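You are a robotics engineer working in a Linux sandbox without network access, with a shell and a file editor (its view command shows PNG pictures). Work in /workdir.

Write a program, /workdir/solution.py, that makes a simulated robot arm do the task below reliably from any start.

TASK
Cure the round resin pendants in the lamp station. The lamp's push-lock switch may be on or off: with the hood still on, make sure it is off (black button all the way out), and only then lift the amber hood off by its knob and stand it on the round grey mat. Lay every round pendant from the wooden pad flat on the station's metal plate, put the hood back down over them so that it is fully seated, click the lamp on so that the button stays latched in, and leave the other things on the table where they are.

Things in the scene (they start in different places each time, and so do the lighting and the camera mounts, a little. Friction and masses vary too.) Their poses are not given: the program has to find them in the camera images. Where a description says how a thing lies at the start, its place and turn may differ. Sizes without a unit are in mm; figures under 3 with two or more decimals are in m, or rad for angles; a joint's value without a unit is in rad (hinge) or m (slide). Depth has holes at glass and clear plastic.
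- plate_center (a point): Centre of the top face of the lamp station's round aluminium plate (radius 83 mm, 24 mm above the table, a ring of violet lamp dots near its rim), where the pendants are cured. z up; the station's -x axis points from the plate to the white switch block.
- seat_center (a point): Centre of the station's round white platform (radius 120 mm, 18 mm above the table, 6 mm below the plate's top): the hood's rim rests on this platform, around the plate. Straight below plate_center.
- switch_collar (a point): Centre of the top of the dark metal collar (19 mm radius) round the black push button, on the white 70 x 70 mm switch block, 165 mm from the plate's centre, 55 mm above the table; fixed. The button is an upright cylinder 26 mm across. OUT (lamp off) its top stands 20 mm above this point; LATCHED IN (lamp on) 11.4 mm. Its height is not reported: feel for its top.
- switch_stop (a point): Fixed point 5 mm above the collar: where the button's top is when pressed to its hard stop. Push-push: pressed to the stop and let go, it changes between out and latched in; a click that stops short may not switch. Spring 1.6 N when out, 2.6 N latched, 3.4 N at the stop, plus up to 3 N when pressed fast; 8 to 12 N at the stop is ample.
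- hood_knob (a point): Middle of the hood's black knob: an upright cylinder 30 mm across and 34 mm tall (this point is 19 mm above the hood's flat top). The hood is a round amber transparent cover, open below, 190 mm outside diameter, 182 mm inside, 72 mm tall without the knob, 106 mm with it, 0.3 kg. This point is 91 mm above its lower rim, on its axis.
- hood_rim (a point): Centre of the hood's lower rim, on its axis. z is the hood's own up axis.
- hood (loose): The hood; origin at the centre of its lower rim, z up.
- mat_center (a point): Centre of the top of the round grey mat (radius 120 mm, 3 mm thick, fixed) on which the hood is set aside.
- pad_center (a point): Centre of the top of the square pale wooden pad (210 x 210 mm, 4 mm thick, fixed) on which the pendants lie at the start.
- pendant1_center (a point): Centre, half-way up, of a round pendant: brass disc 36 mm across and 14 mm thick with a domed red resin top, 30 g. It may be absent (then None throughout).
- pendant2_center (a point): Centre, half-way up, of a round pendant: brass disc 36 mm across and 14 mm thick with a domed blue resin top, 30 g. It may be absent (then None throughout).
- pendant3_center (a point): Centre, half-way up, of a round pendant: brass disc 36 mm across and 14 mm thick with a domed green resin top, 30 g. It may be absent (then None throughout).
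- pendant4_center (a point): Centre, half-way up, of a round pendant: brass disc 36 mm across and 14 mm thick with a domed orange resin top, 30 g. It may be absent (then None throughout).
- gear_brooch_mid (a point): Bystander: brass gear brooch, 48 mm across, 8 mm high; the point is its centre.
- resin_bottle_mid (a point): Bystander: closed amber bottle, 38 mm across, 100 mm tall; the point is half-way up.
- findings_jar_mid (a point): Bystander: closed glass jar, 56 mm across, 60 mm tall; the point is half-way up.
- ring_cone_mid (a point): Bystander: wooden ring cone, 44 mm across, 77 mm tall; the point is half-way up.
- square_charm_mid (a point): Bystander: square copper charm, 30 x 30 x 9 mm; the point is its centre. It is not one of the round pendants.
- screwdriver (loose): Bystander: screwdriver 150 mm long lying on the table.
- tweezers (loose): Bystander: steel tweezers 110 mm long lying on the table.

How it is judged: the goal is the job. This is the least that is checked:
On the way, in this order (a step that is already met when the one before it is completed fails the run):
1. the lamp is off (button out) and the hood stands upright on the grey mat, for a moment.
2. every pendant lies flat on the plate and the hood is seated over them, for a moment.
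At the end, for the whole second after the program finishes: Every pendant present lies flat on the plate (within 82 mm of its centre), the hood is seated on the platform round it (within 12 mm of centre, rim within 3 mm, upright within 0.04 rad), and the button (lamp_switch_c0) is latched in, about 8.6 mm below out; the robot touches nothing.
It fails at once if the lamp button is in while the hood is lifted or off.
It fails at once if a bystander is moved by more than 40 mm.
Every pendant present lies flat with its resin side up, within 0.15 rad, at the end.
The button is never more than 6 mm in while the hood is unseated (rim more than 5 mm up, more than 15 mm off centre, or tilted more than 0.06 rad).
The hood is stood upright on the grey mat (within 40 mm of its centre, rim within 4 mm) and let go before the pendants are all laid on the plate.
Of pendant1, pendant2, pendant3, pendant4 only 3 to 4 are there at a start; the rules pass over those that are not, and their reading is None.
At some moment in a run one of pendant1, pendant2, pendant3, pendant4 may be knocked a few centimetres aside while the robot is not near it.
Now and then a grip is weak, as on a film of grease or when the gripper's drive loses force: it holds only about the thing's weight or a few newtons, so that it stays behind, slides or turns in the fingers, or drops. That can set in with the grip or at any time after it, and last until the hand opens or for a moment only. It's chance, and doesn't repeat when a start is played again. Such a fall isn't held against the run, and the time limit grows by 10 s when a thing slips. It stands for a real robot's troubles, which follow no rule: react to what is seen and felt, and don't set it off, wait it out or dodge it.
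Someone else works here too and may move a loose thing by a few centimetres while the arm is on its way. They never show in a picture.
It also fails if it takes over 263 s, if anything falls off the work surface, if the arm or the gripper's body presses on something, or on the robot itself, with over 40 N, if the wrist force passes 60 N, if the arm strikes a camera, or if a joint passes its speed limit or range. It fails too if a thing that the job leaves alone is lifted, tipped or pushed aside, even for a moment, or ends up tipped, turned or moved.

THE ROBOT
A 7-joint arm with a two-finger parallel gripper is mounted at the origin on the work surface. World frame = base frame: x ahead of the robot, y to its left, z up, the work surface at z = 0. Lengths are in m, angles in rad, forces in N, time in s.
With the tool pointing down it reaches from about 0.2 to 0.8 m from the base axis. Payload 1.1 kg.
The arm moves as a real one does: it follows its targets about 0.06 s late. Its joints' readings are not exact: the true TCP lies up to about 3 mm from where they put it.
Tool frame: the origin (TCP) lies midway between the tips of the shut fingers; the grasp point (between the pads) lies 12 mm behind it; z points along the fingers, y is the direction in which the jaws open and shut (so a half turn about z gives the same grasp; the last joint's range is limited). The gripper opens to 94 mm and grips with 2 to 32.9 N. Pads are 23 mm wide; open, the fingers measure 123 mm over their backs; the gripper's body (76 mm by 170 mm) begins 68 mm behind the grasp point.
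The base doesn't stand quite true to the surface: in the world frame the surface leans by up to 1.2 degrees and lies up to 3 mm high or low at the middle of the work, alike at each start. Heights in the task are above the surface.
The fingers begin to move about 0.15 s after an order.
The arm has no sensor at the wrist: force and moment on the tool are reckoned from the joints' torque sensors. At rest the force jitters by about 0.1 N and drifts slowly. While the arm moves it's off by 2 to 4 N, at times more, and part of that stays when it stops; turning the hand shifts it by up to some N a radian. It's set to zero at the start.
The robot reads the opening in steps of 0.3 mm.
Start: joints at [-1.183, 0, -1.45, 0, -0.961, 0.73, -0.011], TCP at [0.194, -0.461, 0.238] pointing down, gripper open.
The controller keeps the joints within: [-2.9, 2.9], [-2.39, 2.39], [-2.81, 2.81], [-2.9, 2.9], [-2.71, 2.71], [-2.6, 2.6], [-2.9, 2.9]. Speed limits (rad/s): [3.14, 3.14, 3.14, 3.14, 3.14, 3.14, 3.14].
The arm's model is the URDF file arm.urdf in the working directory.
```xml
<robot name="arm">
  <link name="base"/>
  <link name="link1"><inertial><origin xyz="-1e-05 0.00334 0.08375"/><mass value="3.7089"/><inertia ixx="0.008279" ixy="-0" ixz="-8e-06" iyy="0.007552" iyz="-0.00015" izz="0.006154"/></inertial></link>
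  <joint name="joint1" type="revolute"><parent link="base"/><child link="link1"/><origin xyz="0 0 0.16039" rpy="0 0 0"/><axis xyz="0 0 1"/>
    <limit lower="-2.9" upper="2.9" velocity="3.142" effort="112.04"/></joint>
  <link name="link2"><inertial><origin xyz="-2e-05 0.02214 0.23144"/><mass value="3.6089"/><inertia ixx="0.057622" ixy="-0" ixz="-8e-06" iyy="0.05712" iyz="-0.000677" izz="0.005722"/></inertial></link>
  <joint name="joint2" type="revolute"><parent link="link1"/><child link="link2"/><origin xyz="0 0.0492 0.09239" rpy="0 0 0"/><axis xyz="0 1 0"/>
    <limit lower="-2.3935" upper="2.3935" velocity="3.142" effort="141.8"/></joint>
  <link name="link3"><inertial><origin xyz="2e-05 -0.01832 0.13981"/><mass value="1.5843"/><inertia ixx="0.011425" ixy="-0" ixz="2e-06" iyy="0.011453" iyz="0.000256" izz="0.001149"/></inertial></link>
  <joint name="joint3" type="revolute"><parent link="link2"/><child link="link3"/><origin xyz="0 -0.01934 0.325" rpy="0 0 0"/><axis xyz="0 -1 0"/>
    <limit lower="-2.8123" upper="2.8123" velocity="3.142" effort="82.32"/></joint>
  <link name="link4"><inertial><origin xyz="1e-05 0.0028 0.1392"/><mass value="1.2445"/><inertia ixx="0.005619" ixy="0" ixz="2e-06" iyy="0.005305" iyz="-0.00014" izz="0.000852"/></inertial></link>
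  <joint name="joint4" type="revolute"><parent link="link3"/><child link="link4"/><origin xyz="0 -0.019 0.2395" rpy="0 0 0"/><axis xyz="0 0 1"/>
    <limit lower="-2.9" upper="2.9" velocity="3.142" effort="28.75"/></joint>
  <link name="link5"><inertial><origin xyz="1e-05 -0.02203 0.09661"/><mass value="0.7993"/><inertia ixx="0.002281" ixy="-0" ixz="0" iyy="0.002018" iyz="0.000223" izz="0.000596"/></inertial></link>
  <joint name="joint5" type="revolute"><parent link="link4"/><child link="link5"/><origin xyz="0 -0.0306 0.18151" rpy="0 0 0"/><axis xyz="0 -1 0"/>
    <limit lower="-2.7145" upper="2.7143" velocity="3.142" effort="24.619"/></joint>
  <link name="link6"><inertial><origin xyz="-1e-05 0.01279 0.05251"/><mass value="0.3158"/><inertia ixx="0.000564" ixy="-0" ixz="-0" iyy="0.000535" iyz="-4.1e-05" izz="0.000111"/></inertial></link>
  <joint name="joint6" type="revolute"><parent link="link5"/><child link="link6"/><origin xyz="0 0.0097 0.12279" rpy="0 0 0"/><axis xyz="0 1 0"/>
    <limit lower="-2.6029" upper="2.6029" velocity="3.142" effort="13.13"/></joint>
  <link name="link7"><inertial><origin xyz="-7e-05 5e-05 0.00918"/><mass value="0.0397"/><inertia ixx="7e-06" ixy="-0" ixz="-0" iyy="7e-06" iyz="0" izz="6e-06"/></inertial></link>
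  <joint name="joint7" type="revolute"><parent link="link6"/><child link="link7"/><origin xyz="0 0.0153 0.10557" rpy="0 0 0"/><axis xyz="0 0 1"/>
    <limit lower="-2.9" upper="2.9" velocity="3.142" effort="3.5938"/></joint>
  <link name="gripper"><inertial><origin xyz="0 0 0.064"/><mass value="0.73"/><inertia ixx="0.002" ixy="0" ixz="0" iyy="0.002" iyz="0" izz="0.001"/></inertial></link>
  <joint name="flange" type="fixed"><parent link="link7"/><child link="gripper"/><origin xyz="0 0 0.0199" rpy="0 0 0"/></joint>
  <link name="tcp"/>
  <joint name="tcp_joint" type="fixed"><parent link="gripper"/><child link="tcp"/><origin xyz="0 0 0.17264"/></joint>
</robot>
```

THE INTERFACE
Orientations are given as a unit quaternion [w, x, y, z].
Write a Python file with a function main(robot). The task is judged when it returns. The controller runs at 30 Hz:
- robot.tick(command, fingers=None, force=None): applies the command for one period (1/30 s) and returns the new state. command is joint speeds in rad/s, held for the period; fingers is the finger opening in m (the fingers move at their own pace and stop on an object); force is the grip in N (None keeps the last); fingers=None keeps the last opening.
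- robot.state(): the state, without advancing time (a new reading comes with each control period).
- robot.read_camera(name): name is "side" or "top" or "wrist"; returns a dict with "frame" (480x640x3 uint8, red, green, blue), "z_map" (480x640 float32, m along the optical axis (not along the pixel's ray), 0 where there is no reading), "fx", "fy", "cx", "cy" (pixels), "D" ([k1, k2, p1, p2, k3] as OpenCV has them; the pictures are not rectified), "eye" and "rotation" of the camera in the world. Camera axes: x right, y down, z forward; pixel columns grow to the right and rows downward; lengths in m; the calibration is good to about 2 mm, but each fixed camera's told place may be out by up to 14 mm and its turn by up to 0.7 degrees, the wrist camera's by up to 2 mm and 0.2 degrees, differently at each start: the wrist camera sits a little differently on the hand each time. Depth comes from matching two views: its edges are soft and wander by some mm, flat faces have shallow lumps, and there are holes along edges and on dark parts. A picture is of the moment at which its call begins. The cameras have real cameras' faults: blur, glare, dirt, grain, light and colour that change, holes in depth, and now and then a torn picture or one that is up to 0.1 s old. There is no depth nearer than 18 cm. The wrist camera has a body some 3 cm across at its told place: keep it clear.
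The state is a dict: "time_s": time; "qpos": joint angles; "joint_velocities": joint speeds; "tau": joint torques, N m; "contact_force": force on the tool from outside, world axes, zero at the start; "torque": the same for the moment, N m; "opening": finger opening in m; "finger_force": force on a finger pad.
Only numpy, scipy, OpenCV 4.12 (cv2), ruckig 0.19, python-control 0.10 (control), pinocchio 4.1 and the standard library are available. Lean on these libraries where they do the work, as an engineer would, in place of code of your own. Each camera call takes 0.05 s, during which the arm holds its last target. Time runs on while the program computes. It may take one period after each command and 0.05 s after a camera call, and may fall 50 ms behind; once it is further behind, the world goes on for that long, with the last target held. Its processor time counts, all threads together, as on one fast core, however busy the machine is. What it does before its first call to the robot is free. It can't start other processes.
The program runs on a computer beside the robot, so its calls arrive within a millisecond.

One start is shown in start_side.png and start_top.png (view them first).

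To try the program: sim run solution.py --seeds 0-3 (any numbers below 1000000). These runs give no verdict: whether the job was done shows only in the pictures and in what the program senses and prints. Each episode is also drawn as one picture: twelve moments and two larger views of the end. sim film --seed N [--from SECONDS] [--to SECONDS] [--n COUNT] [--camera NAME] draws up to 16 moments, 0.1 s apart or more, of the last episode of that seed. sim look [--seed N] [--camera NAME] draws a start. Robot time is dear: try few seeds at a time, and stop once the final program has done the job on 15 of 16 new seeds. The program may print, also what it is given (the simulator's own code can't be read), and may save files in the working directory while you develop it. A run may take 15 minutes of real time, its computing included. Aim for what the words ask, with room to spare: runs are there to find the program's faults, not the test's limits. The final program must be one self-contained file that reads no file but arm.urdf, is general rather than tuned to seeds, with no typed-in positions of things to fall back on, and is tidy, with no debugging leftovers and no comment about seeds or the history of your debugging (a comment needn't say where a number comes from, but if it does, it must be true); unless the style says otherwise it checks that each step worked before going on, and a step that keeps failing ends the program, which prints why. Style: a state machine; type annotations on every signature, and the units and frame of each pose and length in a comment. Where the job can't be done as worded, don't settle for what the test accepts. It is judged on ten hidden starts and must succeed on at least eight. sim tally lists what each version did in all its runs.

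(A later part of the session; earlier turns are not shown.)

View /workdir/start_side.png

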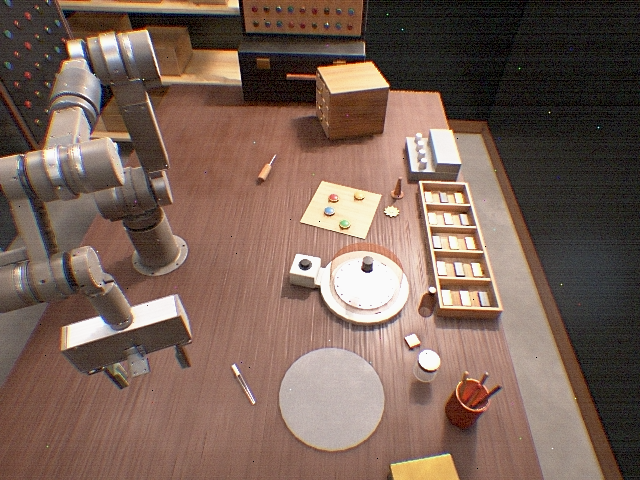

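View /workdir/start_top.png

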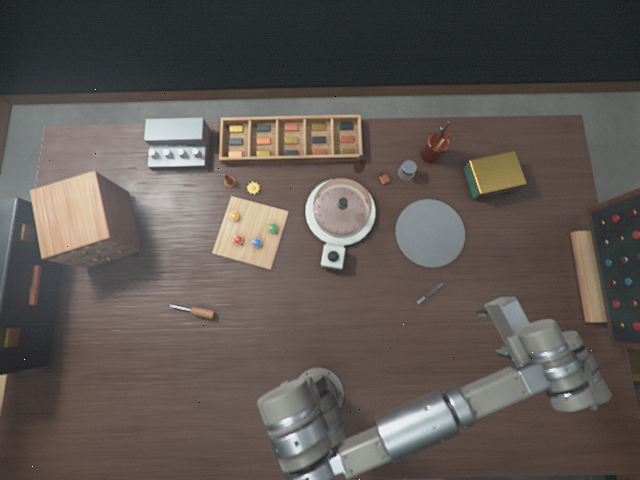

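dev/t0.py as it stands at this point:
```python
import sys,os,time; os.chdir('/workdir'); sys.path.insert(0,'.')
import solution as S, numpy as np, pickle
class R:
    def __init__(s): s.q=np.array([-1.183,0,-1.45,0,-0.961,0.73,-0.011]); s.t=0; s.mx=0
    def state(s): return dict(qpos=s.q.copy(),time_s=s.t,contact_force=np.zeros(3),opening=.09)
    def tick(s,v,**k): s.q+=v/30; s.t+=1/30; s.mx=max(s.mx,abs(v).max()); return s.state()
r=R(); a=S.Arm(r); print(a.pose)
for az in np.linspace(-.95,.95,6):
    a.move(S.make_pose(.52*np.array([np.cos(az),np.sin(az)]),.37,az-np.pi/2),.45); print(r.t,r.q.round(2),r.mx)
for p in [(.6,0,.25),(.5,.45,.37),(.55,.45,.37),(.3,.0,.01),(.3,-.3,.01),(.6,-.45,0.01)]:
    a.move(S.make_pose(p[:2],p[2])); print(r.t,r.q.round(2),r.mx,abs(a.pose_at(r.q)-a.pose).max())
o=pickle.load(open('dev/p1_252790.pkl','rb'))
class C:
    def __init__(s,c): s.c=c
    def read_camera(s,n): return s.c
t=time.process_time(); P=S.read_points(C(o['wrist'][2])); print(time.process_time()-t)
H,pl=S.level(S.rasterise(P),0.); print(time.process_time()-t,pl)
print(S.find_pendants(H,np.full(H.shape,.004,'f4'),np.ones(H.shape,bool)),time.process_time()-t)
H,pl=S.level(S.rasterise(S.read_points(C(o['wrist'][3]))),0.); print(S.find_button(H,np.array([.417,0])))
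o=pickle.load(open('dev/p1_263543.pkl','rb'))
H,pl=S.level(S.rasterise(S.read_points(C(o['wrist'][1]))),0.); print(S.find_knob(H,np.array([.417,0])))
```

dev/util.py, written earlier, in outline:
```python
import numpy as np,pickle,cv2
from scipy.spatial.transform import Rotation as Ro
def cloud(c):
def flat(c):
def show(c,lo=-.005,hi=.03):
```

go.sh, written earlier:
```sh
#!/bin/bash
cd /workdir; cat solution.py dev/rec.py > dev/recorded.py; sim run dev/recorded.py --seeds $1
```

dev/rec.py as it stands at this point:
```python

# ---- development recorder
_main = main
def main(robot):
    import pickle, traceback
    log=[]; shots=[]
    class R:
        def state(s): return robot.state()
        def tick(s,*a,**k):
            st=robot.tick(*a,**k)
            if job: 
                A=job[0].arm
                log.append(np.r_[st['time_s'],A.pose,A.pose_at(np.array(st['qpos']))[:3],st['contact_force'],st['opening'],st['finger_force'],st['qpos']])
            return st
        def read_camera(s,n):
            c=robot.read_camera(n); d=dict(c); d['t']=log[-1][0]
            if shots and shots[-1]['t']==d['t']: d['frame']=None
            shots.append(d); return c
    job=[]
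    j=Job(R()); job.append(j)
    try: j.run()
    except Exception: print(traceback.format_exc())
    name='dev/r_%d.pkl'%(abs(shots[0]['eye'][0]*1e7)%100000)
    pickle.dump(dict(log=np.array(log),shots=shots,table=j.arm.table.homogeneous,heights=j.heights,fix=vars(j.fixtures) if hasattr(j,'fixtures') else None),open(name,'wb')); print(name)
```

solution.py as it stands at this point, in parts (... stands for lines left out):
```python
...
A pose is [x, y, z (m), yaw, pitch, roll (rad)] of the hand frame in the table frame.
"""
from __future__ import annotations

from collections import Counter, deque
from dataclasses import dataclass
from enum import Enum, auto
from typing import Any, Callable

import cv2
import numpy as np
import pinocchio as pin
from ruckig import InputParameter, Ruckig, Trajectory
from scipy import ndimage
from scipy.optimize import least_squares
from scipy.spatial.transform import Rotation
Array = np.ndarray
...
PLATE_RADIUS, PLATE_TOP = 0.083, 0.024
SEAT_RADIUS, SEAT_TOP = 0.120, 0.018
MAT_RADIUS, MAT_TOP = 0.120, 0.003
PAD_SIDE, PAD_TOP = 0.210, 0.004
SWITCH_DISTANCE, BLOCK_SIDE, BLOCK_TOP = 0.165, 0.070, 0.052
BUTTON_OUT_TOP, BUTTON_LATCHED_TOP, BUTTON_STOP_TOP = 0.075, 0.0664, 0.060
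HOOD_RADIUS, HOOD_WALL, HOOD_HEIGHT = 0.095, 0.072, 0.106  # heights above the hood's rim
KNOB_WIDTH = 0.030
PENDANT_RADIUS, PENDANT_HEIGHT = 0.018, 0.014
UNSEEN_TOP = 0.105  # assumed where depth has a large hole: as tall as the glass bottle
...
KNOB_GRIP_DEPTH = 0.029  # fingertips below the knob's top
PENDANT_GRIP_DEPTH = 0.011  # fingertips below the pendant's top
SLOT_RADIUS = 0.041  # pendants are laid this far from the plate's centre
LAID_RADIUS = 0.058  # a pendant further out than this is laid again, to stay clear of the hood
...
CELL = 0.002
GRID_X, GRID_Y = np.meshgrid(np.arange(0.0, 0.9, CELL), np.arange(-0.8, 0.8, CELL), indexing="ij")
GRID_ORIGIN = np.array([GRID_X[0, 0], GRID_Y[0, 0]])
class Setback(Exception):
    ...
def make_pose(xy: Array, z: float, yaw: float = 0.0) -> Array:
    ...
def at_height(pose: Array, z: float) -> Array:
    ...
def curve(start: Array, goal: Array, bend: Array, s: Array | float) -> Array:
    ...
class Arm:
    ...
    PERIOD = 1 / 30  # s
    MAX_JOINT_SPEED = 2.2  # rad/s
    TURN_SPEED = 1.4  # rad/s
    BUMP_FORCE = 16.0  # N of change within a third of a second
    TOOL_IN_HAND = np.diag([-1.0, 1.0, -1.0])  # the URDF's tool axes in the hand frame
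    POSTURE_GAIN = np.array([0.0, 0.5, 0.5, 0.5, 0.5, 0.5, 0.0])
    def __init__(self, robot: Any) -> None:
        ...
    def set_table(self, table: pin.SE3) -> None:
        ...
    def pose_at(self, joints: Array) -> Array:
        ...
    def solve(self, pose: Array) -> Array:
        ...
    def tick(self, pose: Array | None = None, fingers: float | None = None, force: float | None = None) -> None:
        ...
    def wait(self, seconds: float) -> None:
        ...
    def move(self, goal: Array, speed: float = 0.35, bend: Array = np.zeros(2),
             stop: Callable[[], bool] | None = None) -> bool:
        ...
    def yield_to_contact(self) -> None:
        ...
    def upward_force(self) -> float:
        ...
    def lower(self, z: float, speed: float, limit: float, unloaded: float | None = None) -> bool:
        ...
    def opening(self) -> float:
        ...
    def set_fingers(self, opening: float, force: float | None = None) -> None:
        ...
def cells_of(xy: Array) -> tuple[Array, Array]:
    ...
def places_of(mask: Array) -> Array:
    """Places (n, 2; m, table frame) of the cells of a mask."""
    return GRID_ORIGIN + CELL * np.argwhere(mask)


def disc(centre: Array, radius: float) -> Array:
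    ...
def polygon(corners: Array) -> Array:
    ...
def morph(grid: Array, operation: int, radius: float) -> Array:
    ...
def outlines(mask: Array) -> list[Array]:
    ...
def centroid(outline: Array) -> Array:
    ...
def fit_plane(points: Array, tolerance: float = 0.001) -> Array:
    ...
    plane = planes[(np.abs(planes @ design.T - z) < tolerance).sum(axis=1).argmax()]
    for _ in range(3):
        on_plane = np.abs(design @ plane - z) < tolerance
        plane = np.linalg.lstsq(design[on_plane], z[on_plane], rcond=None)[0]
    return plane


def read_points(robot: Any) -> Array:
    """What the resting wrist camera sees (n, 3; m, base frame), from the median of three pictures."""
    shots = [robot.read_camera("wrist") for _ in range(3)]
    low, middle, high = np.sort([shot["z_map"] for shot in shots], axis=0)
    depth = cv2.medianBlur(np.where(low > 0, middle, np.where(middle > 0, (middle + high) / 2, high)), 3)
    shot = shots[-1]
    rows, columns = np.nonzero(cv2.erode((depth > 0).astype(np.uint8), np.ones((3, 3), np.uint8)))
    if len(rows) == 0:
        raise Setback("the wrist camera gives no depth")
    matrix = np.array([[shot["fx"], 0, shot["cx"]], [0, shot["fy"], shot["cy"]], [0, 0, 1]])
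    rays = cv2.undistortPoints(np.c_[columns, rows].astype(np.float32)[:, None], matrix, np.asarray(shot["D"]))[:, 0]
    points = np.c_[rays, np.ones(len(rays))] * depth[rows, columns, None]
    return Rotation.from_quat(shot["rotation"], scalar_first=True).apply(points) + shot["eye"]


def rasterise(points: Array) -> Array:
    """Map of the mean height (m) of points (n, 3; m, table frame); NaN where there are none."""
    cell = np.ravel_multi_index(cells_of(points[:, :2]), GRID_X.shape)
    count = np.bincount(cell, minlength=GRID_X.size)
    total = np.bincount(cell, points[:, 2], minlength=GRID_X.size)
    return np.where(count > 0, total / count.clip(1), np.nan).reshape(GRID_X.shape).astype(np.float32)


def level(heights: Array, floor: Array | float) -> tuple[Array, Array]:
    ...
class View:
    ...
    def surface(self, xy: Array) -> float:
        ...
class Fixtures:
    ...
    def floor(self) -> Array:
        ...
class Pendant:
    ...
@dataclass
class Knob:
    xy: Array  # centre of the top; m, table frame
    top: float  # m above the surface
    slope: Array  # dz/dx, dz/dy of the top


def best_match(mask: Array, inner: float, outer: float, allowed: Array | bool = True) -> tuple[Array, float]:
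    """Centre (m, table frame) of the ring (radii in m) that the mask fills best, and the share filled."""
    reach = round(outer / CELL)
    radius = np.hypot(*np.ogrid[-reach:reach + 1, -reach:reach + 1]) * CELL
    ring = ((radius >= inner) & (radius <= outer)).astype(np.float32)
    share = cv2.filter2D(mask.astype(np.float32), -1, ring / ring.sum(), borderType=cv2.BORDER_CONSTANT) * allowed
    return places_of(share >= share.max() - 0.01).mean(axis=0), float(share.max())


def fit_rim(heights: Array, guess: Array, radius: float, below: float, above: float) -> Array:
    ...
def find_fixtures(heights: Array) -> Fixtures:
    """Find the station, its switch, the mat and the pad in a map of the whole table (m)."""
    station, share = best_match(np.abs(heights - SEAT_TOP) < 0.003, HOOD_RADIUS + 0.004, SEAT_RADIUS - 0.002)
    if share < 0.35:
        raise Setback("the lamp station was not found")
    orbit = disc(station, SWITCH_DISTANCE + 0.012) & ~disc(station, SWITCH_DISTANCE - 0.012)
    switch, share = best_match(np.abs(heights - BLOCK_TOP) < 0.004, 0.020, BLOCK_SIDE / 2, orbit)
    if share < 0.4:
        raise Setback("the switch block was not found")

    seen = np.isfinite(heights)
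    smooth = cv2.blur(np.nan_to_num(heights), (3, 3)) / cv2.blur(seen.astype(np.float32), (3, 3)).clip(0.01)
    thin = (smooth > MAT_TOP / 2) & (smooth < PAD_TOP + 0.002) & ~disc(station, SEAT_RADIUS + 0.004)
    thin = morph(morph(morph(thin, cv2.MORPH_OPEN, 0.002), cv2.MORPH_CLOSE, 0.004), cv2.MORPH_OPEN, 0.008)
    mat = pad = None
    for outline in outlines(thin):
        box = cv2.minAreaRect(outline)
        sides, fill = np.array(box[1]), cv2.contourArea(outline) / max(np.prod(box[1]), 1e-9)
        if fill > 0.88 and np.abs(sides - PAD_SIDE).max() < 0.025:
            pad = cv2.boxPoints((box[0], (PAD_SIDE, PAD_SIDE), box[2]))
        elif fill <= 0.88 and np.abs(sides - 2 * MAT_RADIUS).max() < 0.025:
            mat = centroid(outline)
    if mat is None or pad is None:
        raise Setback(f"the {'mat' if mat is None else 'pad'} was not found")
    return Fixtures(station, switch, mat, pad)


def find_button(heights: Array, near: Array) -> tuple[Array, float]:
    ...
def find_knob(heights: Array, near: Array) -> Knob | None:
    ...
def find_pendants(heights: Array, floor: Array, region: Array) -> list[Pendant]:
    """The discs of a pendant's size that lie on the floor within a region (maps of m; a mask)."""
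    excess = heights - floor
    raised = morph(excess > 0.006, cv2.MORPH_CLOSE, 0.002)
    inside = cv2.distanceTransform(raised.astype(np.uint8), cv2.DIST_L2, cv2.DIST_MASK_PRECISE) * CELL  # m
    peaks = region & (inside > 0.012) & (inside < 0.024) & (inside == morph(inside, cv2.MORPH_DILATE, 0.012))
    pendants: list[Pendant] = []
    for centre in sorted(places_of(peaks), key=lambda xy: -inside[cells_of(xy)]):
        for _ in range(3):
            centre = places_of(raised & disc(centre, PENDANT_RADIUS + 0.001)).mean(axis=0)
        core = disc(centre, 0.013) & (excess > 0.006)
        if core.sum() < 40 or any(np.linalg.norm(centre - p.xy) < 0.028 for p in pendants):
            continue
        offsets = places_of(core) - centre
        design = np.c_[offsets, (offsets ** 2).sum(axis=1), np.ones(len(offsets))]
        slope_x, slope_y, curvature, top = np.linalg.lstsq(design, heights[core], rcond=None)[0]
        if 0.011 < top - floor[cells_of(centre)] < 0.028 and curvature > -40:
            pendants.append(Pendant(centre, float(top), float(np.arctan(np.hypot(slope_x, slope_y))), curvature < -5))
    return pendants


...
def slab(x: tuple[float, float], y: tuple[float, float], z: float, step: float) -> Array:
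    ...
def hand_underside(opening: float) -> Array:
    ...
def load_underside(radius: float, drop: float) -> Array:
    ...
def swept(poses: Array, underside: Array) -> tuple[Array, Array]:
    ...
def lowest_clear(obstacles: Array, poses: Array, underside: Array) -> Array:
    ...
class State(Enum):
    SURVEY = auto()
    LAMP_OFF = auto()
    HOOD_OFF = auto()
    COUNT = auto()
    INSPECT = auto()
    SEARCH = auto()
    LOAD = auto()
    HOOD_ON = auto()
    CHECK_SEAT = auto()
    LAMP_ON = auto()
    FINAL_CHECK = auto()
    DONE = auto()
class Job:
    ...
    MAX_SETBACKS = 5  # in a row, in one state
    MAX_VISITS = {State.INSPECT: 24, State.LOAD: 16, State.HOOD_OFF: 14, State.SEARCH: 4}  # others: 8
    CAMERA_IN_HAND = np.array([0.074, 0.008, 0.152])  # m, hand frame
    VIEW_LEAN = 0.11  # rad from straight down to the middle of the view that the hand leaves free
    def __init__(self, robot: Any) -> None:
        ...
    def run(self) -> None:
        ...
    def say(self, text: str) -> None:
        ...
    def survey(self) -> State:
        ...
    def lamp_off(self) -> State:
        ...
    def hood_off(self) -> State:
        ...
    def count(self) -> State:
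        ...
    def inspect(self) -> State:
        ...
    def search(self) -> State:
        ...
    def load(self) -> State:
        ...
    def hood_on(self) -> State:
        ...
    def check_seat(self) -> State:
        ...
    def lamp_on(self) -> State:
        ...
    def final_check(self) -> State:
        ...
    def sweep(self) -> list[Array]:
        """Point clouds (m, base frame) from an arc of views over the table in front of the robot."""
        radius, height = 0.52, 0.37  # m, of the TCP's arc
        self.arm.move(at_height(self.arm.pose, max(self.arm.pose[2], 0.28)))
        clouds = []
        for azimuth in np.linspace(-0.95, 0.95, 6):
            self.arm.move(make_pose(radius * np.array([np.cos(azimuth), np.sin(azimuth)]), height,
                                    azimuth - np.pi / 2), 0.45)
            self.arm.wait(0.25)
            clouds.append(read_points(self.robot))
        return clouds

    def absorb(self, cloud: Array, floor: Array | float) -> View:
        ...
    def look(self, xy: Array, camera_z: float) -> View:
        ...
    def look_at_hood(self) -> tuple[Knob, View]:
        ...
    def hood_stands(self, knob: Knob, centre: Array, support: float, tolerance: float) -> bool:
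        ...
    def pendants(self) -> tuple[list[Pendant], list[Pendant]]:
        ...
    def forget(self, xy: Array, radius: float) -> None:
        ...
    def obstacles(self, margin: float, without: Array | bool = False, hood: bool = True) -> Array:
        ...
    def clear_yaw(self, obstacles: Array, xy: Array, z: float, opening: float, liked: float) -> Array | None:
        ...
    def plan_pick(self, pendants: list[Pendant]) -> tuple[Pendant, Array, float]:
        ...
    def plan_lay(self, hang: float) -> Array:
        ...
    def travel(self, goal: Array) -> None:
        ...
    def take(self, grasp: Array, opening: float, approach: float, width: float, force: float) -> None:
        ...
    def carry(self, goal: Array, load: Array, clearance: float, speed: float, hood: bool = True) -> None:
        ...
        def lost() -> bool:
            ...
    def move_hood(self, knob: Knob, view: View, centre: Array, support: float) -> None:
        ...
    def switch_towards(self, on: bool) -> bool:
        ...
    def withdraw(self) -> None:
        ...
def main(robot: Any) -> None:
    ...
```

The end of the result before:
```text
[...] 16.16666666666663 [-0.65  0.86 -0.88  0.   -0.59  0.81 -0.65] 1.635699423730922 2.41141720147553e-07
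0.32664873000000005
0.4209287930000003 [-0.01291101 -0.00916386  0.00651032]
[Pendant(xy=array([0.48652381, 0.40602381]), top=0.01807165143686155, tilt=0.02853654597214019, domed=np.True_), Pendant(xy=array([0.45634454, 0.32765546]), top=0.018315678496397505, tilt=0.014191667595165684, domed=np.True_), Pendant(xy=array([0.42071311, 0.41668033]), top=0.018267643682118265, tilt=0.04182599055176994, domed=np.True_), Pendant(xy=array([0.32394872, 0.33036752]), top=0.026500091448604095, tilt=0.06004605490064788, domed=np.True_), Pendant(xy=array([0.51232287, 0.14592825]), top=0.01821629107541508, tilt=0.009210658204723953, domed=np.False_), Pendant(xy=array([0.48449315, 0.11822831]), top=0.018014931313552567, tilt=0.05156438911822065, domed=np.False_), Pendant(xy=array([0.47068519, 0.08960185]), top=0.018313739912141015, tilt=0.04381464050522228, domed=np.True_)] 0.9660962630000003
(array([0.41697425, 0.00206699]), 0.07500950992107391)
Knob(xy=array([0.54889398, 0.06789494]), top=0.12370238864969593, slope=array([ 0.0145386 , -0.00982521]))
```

```bash
cd /workdir; python3 - <<'E'
s=open('solution.py').read()
a=s.index('def read_points'); b=s.index('def rasterise')
s=s[:a]+'''@cache
def pixel_rays(fx: float, fy: float, cx: float, cy: float, distortion: tuple[float, ...]) -> Array:
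    """Each pixel's ray (rows, columns, 3) in the camera frame, scaled to z = 1; intrinsics in pixels."""
    pixels = np.dstack(np.meshgrid(np.arange(640.0), np.arange(480.0)))
    matrix = np.array([[fx, 0, cx], [0, fy, cy], [0, 0, 1]])
    rays = cv2.undistortPoints(pixels.reshape(-1, 1, 2), matrix, np.array(distortion)).reshape(pixels.shape)
    return np.dstack([rays, np.ones(pixels.shape[:2])])


def read_points(robot: Any) -> Array:
    """What the resting wrist camera sees (n, 3; m, base frame), from the median of three pictures."""
    shots = [robot.read_camera("wrist") for _ in range(3)]
    low, middle, high = np.sort([shot["z_map"] for shot in shots], axis=0)
    depth = cv2.medianBlur(np.where(low > 0, middle, np.where(middle > 0, (middle + high) / 2, high)), 3)
    valid = cv2.erode((depth > 0).astype(np.uint8), np.ones((3, 3), np.uint8)) > 0
    shot = shots[-1]
    rays = pixel_rays(shot["fx"], shot["fy"], shot["cx"], shot["cy"], tuple(shot["D"]))
    rotation = Rotation.from_quat(shot["rotation"], scalar_first=True).as_matrix()
    return (rays[valid] * depth[valid, None]) @ rotation.T + shot["eye"]


'''+s[b:]
s=s.replace('from typing import','from functools import cache\nfrom typing import')
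s=s.replace('CELL * np.argwhere(mask)','CELL * np.column_stack(np.divmod(np.flatnonzero(mask), mask.shape[1]))')
s=s.replace('(inside > 0.012) & (inside < 0.024)','(inside > 0.0135) & (inside < 0.024)')
s=s.replace('''        offsets = places_of(core) - centre
''','''        if raised[disc(centre, 0.027) & ~disc(centre, 0.022)].mean() > 0.45:
            continue
        offsets = places_of(core) - centre
''')
s=s.replace('''        if 0.011 < top - floor[cells_of(centre)] < 0.028 and curvature > -40:
            pendants.append(Pendant(centre, float(top), float(np.arctan(np.hypot(slope_x, slope_y))), curvature < -5))
''','''        tilt = float(np.arctan(np.hypot(slope_x, slope_y)))
        if -0.003 < top - floor[cells_of(centre)] - PENDANT_HEIGHT < 0.003 + 1.5 * PENDANT_RADIUS * tilt:
            pendants.append(Pendant(centre, float(top), tilt, bool(curvature < -5)))
''')
open('solution.py','w').write(s)
E
python3 dev/t0.py | tail -5; OPENBLAS_NUM_THREADS=1 python3 dev/t0.py | tail -5|cut -c1-80; dev/go.sh 0
```

```text
0.3491007420000001
0.6199900679999999 [-0.01291101 -0.00916386  0.00651032]
[Pendant(xy=array([0.48652381, 0.40602381]), top=0.018071651573370314, tilt=0.0285365552904182, domed=True), Pendant(xy=array([0.45634454, 0.32765546]), top=0.0183156784099461, tilt=0.014191658342487284, domed=True), Pendant(xy=array([0.42071311, 0.41668033]), top=0.01826764368146286, tilt=0.041825975027868154, domed=True)] 0.8286722790000001
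(array([0.41697425, 0.00206699]), 0.07500950992107391)
Knob(xy=array([0.54889398, 0.06789494]), top=0.12370238864619569, slope=array([ 0.01453858, -0.00982526]))
0.267269412
0.31650058400000003 [-0.01291101 -0.00916386  0.00651032]
[Pendant(xy=array([0.48652381, 0.40602381]), top=0.018071651573370314, tilt=0.02
(array([0.41697425, 0.00206699]), 0.07500950992107391)
Knob(xy=array([0.54889398, 0.06789494]), top=0.12370238864619569, slope=array([ 
seed 0: stopped at 117.39 s: the program stopped with an error, or used up its computing time (117.39 s, 0.56 s of it while the program computed)
  peaks (forces smoothed over 0.04 s; joint_speed as a share of its limit): {'wrist_N': 7.88, 'joint_speed': 0.52}; upsets: ['pendant1 knocked at 52.6 s']
  printed:
    Traceback (most recent call last):
      File "/workdir/dev/recorded.py", line 908, in main
        pickle.dump(dict(log=np.array(log),shots=shots,table=j.arm.table.homogeneous,heights=j.heights,fix=vars(j.fixtures) if hasattr(j,'fixtures') else None),open(name,'wb')); print(name)
        ~~~~~~~~~~~^^^^^^^^^^^^^^^^^^^^^^^^^^^^^^^^^^^^^^^^^^^^^^^^^^^^^^^^^^^^^^^^^^^^^^^^^^^^^^^^^^^^^^^^^^^^^^^^^^^^^^^^^^^^^^^^^^^^^^^^^^^^^^^^^^^^^^^^^^^^^^^^^^^^^^^^^^^^^
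    OSError: [Errno 27] File too large
    [  9.6 s] station [0.552 0.068], switch [0.399 0.129], mat [0.525 0.403], pad [ 0.427 -0.367]
    [ 11.7 s] button top at 74.9 mm
    [ 13.1 s] hood [  26.2 -336. ] mm off centre, 14.7 mm up, slope [ 0.012 -0.004]
    [ 35.3 s] hood [-1.4 -0.5] mm off centre, -0.3 mm up, slope [ 0.009 -0.007]
    [ 39.1 s] 3 pendants
    [ 41.9 s] 0 laid, 3 to go
    [ 53.2 s] 0 laid, 3 to go
    [ 61.9 s] 1 laid, 2 to go
    [ 73.9 s] 2 laid, 1 to go
    [ 85.4 s] 3 laid, 0 to go
    [104.3 s] hood [ 1.2 -0.8] mm off centre, -0.3 mm up, slope [ 0.004 -0.013]
    [106.2 s] button top at 74.9 mm
    [106.2 s] LAMP_ON: there is no room for the hand at the button
    [108.7 s] button top at 74.9 mm
    [108.7 s] LAMP_ON: there is no room for the hand at the button
    [111.1 s] button top at 75.0 mm
    [111.1 s] LAMP_ON: there is no room for the hand at the button
    [113.5 s] button top at 74.9 mm
    [113.5 s] LAMP_ON: there is no room for the hand at the button
    [115.9 s] button top at 75.0 mm
    [115.9 s] LAMP_ON: there is no room for the hand at the button
    [117.4 s] GAVE UP: LAMP_ON keeps failing: there is no room for the hand at the button
seed 0 drawn, picture: /workdir/pics/film_4_0.png
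1 run
```

View /workdir/pics/film_4_0.png

```bash
cd /workdir; ls -la dev/*.pkl; wc -l solution.py
```

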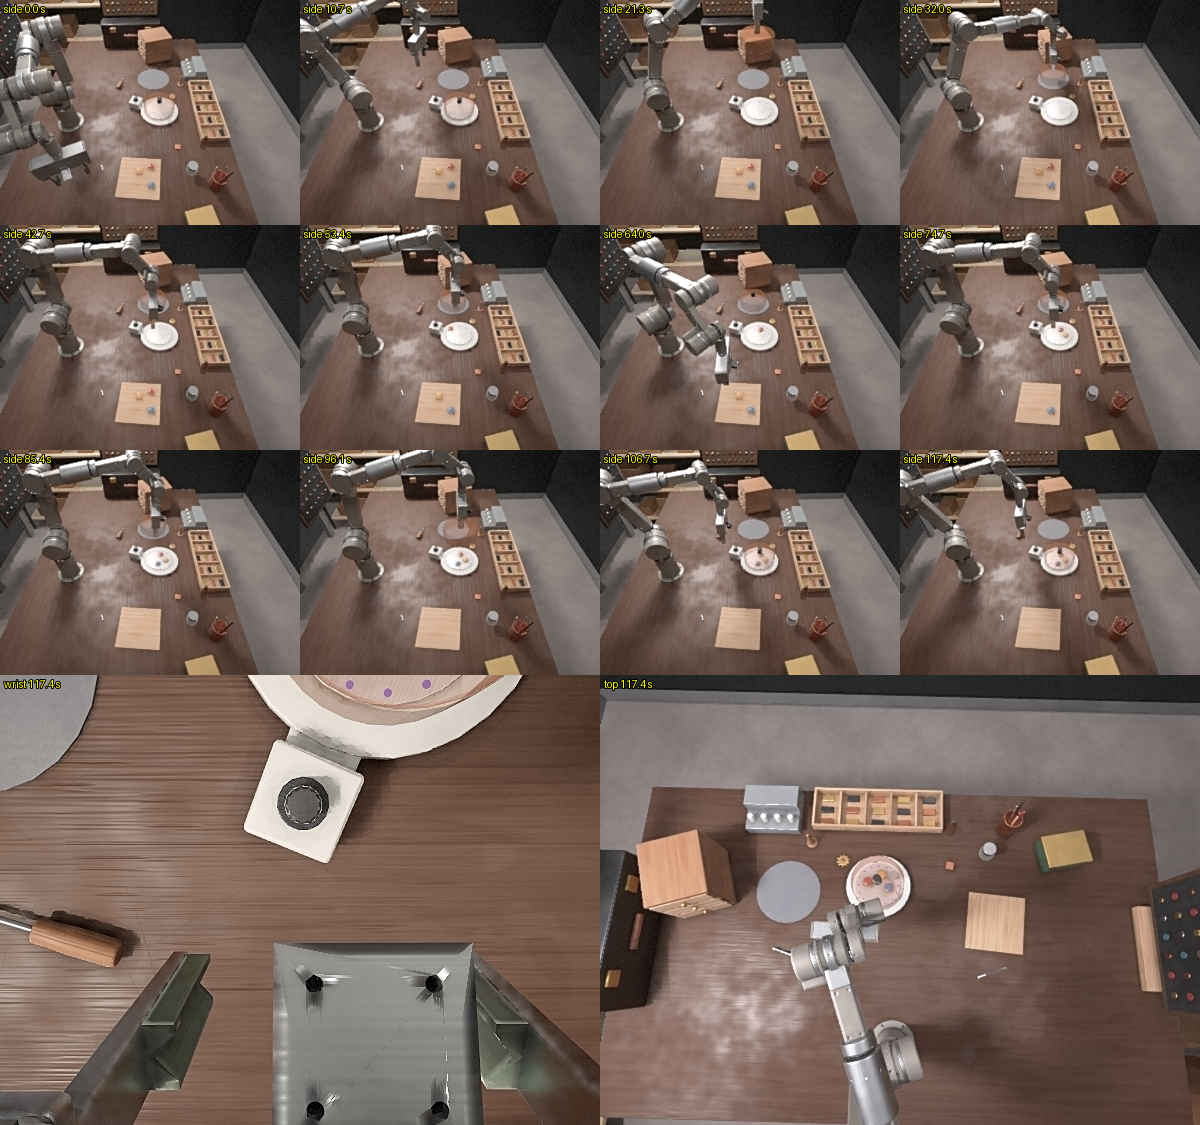

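```text
-rw-r--r-- 1 agent agent  6452958 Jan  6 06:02 dev/p0.pkl
-rw-r--r-- 1 agent agent 21565358 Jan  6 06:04 dev/p1_252790.pkl
-rw-r--r-- 1 agent agent 21565358 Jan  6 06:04 dev/p1_263543.pkl
-rw-r--r-- 1 agent agent 67108864 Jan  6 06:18 dev/r_60536.pkl
884 solution.py
```

```bash
cd /workdir; cat > dev/t1.py <<'E'
import sys,os; os.chdir('/workdir'); sys.path[:0]=['.','dev']
import solution as S, numpy as np, pickle, cv2
from util import plot
u=pickle._Unpickler(open('dev/r_60536.pkl','rb'))
try: u.load()
except Exception as e: print(repr(e))
shots=[v for v in u.memo.values() if isinstance(v,dict) and 'z_map' in v and 't' in v]
log=[v for v in u.memo.values() if isinstance(v,np.ndarray) and v.ndim==2 and v.shape[1]==22][0]
pickle.dump(dict(shots=shots,log=log),open('dev/part.pkl','wb'))
print(len(shots),log.shape)
class C:
    def __init__(s,c): s.c=iter(c)
    def read_camera(s,n): return next(s.c)
M=np.full(S.GRID_X.shape,np.nan,'f4')
for i in range(0,24,3):
    H,pl=S.level(S.rasterise(S.read_points(C(shots[i:i+3]))),0.); M=np.where(np.isnan(H),M,H)
def col(H,hi=.15):
    h=cv2.applyColorMap(np.clip(np.nan_to_num(H)/hi*255,0,255).astype('u1'),cv2.COLORMAP_TURBO); h[np.isnan(H)]=0; return h[::-1,::-1]
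cv2.imwrite('dev/m0.png',cv2.resize(col(M),None,fx=2,fy=2,interpolation=0))
L=log
cv2.imwrite('dev/m1.png',np.vstack([plot(L[m,0],[L[m][:,[3,9]],L[m,10:13],L[m,13],L[m,14]],['z','F','open','ff'],Hh=170) for m in [(L[:,0]>13)&(L[:,0]<36),(L[:,0]>42)&(L[:,0]<62)]]))
E
python3 dev/t1.py
```

View /workdir/dev/m0.png

View /workdir/dev/m1.png

```text
EOFError()
42 (3388, 22)
```

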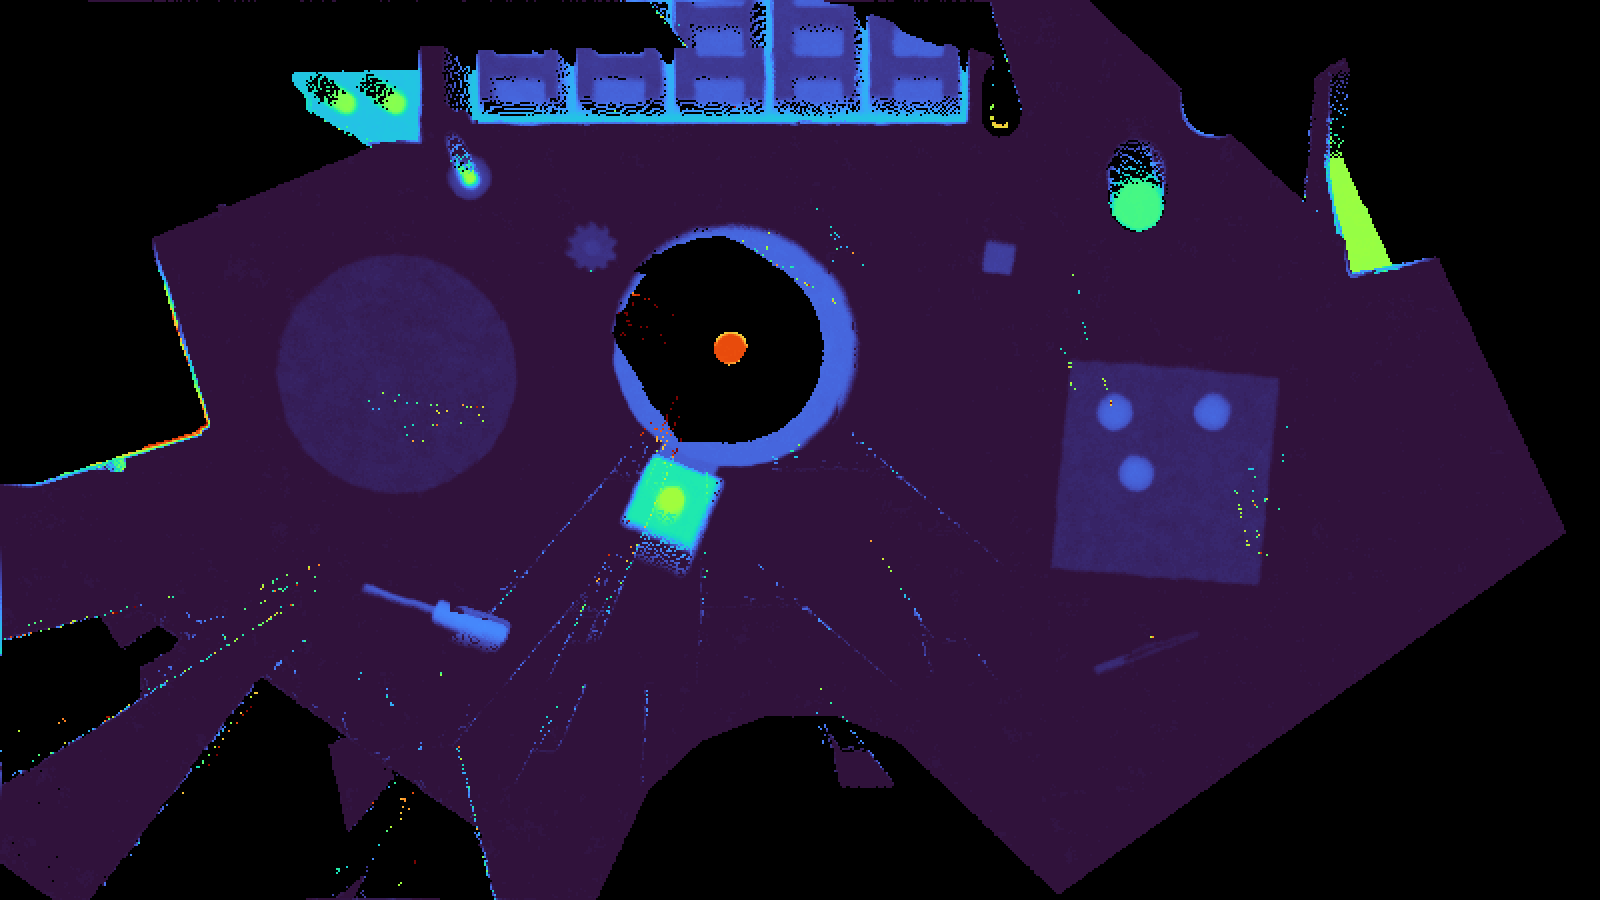

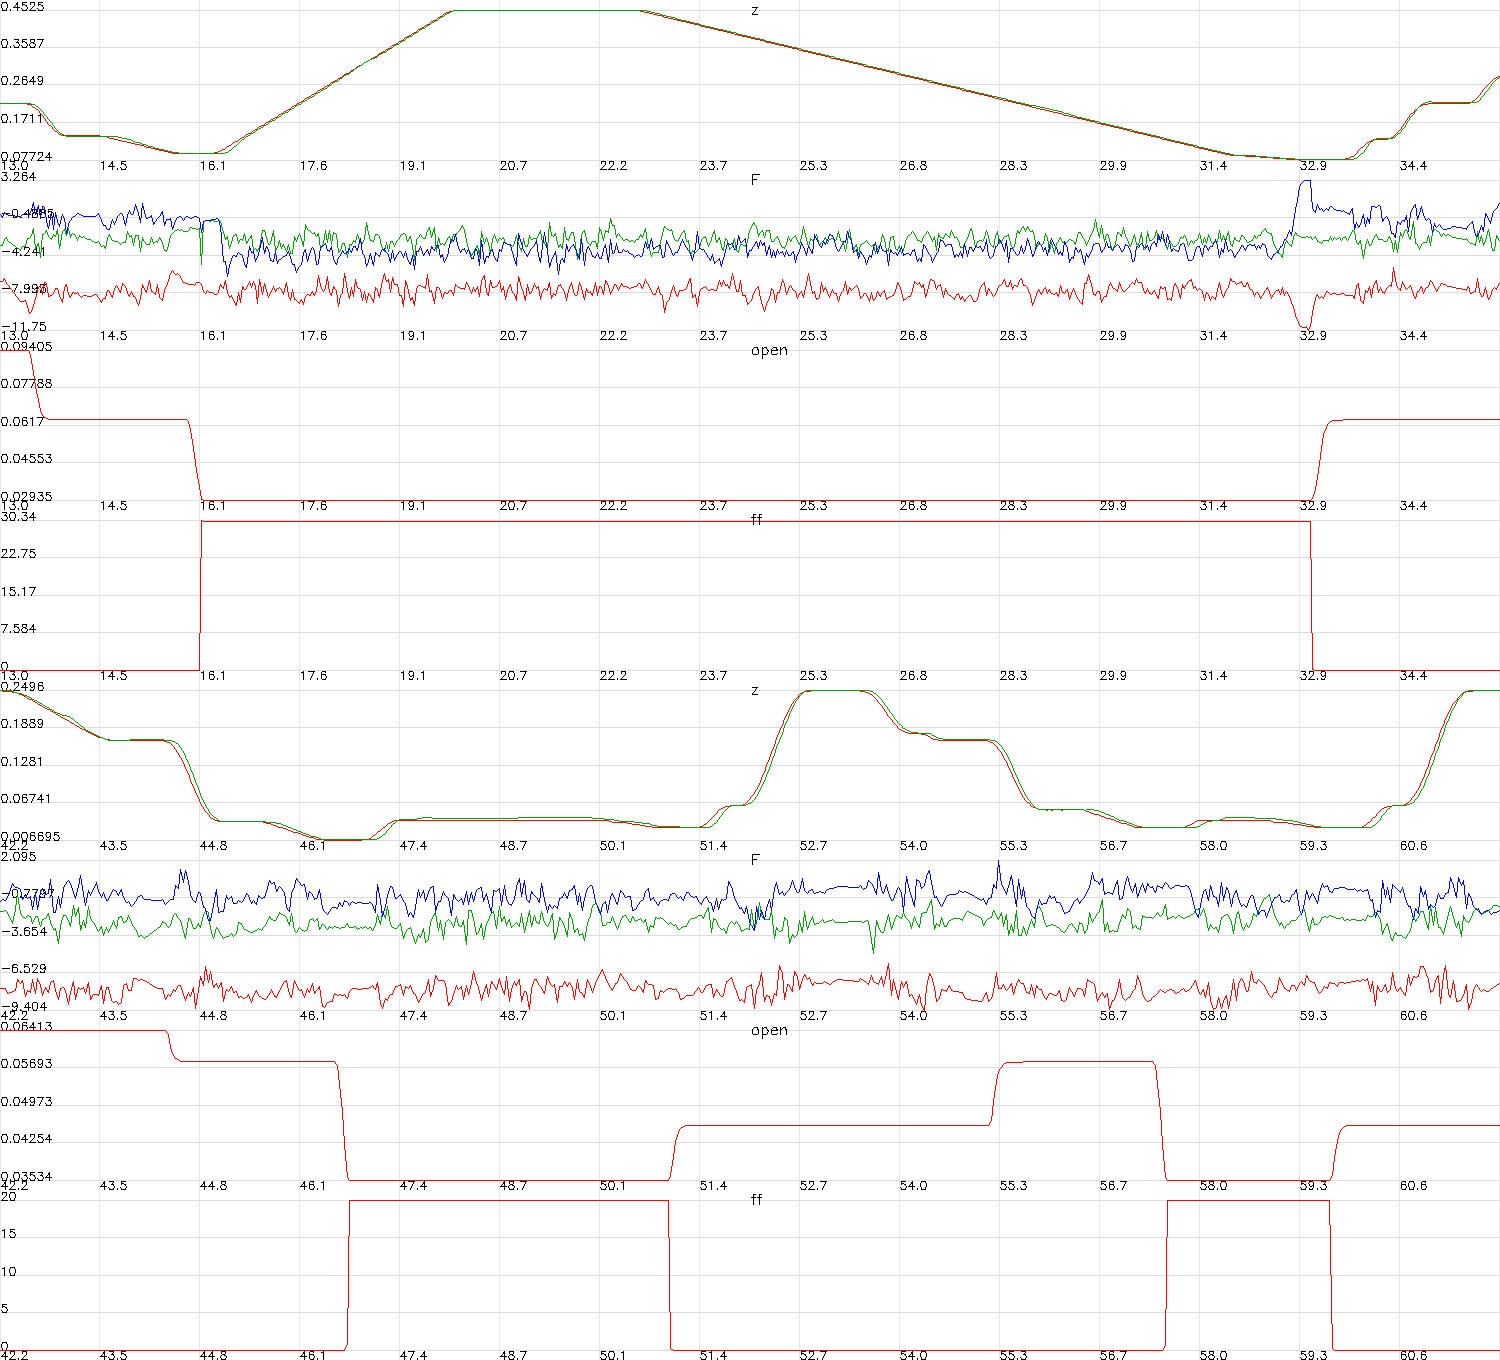

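```bash
cd /workdir; rm dev/r_60536.pkl; python3 - <<'E'
s=open('solution.py').read()
s=s.replace('''    valid = cv2.erode((depth > 0).astype(np.uint8), np.ones((3, 3), np.uint8)) > 0
    shot = shots[-1]
    rays = pixel_rays(shot["fx"], shot["fy"], shot["cx"], shot["cy"], tuple(shot["D"]))
''','''    shot = shots[-1]
    rays = pixel_rays(shot["fx"], shot["fy"], shot["cx"], shot["cy"], tuple(shot["D"]))
    # The hand fills the lower part of the picture as a hole, and the depth along its outline is false.
    holes = cv2.morphologyEx((depth == 0).astype(np.uint8), cv2.MORPH_OPEN, np.ones((15, 15), np.uint8))
    hand = (cv2.dilate(holes, np.ones((15, 15), np.uint8)) > 0) & (rays[..., 1] > 0.04) | (rays[..., 1] > 0.09)
    valid = (depth > 0) & ~hand
''')
s=s.replace('np.linspace(-0.95, 0.95, 6)','np.linspace(-0.96, 0.96, 7)')
s=s.replace('''def best_match(mask: Array, inner: float, outer: float, allowed: Array | bool = True) -> tuple[Array, float]:
    """Centre (m, table frame) of the ring (radii in m) that the mask fills best, and the share filled."""
''','''def best_ring(heights: Array, top: float, inner: float, outer: float,
              allowed: Array | bool = True) -> tuple[Array, float]:
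    """Centre (m, table frame) of the best flat ring at height top with the given radii (m), and its score.

    The score is the share of the ring seen at that height less the share seen to be lower.
    """
    votes = (np.abs(heights - top) < 0.003).astype(np.float32) - (heights < top - 0.006)
''')
s=s.replace('cv2.filter2D(mask.astype(np.float32), -1,','cv2.filter2D(votes, -1,')
s=s.replace('best_match(np.abs(heights - SEAT_TOP) < 0.003, ','best_ring(heights, SEAT_TOP, ')
s=s.replace('best_match(np.abs(heights - BLOCK_TOP) < 0.004, ','best_ring(heights, BLOCK_TOP, ')
s=s.replace('if share < 0.35:','if share < 0.3:')
open('solution.py','w').write(s)
r=open('dev/rec.py').read()
r=r.replace("""            if shots and shots[-1]['t']==d['t']: d['frame']=None
""","""            d['frame']=None if shots and shots[-1]['t']==d['t'] else d['frame'][:290]
            d['z_map']=(d['z_map'][:290]*20000).astype('u2')
""")
open('dev/rec.py','w').write(r)
r=r.replace("""    pickle.dump(""","""    for d in shots:
        d['z_map']=cv2.imencode('.png',d['z_map'])[1]
        if d['frame'] is not None: d['frame']=cv2.imencode('.jpg',d['frame'][...,::-1])[1]
    pickle.dump(""")
open('dev/rec.py','w').write(r)
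E
cat > dev/rp.py <<'E'
import sys,os; os.chdir('/workdir'); sys.path[:0]=['.','dev']
import solution as S, numpy as np, pickle, cv2
from util import plot
class C:
    def __init__(s,c): s.c=iter(c)
    def read_camera(s,n): return next(s.c)
def load(n):
    o=pickle.load(open(f'dev/r_{n}.pkl','rb'))
    for d in o['shots']:
        z=np.zeros((480,640),'f4'); z[:290]=cv2.imdecode(d['z_map'],-1)/20000; d['z_map']=z
        if d['frame'] is not None: d['frame']=cv2.imdecode(d['frame'],1)
    if o['fix']: o['F']=S.Fixtures(**o['fix']); o['floor']=o['F'].floor()
    return o
def view(o,i,floor=None):
    P=S.read_points(C(o['shots'][3*i:3*i+3])); T=o['table']
    return S.level(S.rasterise((P-T[:3,3])@T[:3,:3]),o['floor'] if floor is None else floor)
def col(H,hi=.13):
    h=cv2.applyColorMap(np.clip(np.sqrt(np.nan_to_num(H).clip(0)/hi)*255,0,255).astype('u1'),cv2.COLORMAP_TURBO); h[np.isnan(H)]=0; return np.ascontiguousarray(h[::-1,::-1])
def trace(o,a,b):
    L=o['log']; m=(L[:,0]>a)&(L[:,0]<b)
    return plot(L[m,0],[L[m][:,[3,9]],L[m,10:13]-L[m,10:13][0],L[m,13],L[m,14]],['z','F','open','ff'],Hh=150)
E
dev/go.sh 1-3
```

```text
seed 1: ran (101.68 s, 1.23 s of it while the program computed)
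  peaks (forces smoothed over 0.04 s; joint_speed as a share of its limit): {'wrist_N': 10.61, 'joint_speed': 0.52}; upsets: ['pendant3 knocked at 38.7 s']
  printed:
    [ 10.6 s] station [0.573 0.06 ], switch [0.418 0.001], mat [ 0.388 -0.389], pad [0.476 0.37 ]
    [ 13.1 s] button top at 75.0 mm
    [ 14.5 s] hood [185.3 446.8] mm off centre, 14.8 mm up, slope [ 0.005 -0.009]
    [ 26.9 s] hood [-0.6  0.3] mm off centre, -0.2 mm up, slope [ 0.008 -0.002]
    [ 30.1 s] 4 pendants
    [ 32.0 s] 0 laid, 4 to go
    [ 42.4 s] 1 laid, 2 to go
    [ 53.3 s] 2 laid, 2 to go
    [ 65.4 s] 3 laid, 1 to go
    [ 76.2 s] 4 laid, 0 to go
    [ 91.3 s] hood [1.5 0.6] mm off centre, -0.2 mm up, slope [0.006 0.002]
    [ 92.8 s] button top at 75.0 mm
    [ 98.6 s] button top at 65.8 mm
    [100.0 s] hood [2.2 0.8] mm off centre, -0.2 mm up, slope [0.006 0.003]
    [100.0 s] DONE: 4 pendants on the plate, hood seated, lamp on
    dev/r_12840.pkl
seed 2: ran (107.06 s, 0.66 s of it while the program computed)
  peaks (forces smoothed over 0.04 s; joint_speed as a share of its limit): {'wrist_N': 9.71, 'joint_speed': 0.52}; upsets: ['pendant4 knocked at 51.5 s']
  printed:
    [ 10.6 s] station [0.556 0.12 ], switch [0.392 0.139], mat [0.559 0.436], pad [ 0.56  -0.282]
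    [ 12.7 s] button top at 74.9 mm
    [ 14.2 s] hood [   2.2 -320.3] mm off centre, 14.7 mm up, slope [0.002 0.003]
    [ 24.5 s] hood [-1.7 -0.9] mm off centre, -0.3 mm up, slope [0.004 0.005]
    [ 27.5 s] 4 pendants
    [ 29.7 s] 0 laid, 4 to go
    [ 40.4 s] 1 laid, 3 to go
    [ 51.4 s] 2 laid, 2 to go
    [ 62.4 s] 3 laid, 1 to go
    [ 68.0 s] LOAD: the load slipped out of the fingers
    [ 71.1 s] 3 laid, 0 to go
    [ 84.0 s] 4 laid, 0 to go
    [ 96.7 s] hood [ 1.6 -1.5] mm off centre, -0.3 mm up, slope [ 0.004 -0.   ]
    [ 98.2 s] button top at 74.9 mm
    [103.9 s] button top at 65.8 mm
    [105.4 s] hood [ 1.7 -1.3] mm off centre, -0.3 mm up, slope [ 0.003 -0.001]
    [105.4 s] DONE: 4 pendants on the plate, hood seated, lamp on
    dev/r_12719.pkl
seed 3: ran (93.06 s, 0.64 s of it while the program computed)
  peaks (forces smoothed over 0.04 s; joint_speed as a share of its limit): {'wrist_N': 10.16, 'joint_speed': 0.52}; upsets: ['pendant3 knocked at 32.2 s']
  printed:
    [ 10.6 s] station [0.601 0.027], switch [0.436 0.013], mat [ 0.463 -0.405], pad [0.435 0.25 ]
    [ 13.0 s] button top at 65.8 mm
    [ 18.6 s] button top at 75.0 mm
    [ 20.0 s] hood [137.7 432.6] mm off centre, 15.2 mm up, slope [0.001 0.005]
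    [ 31.6 s] hood [-1.5 -0.7] mm off centre, 0.2 mm up, slope [-0.  0.]
    [ 34.4 s] 3 pendants
    [ 36.2 s] 0 laid, 4 to go
    [ 37.8 s] the pendant is no longer there
    [ 47.5 s] 1 laid, 2 to go
    [ 58.0 s] 2 laid, 1 to go
    [ 68.7 s] 3 laid, 0 to go
    [ 82.8 s] hood [ 2.5 -0.5] mm off centre, 0.2 mm up, slope [ 0.004 -0.003]
    [ 84.2 s] button top at 75.0 mm
    [ 89.9 s] button top at 65.8 mm
    [ 91.4 s] hood [2.2 0.1] mm off centre, 0.2 mm up, slope [-0.005 -0.006]
    [ 91.4 s] DONE: 3 pendants on the plate, hood seated, lamp on
    dev/r_12760.pkl
seed 1 drawn, picture: /workdir/pics/film_7_1.png
seed 2 drawn, picture: /workdir/pics/film_7_2.png
seed 3 drawn, picture: /workdir/pics/film_7_3.png
3 run
```

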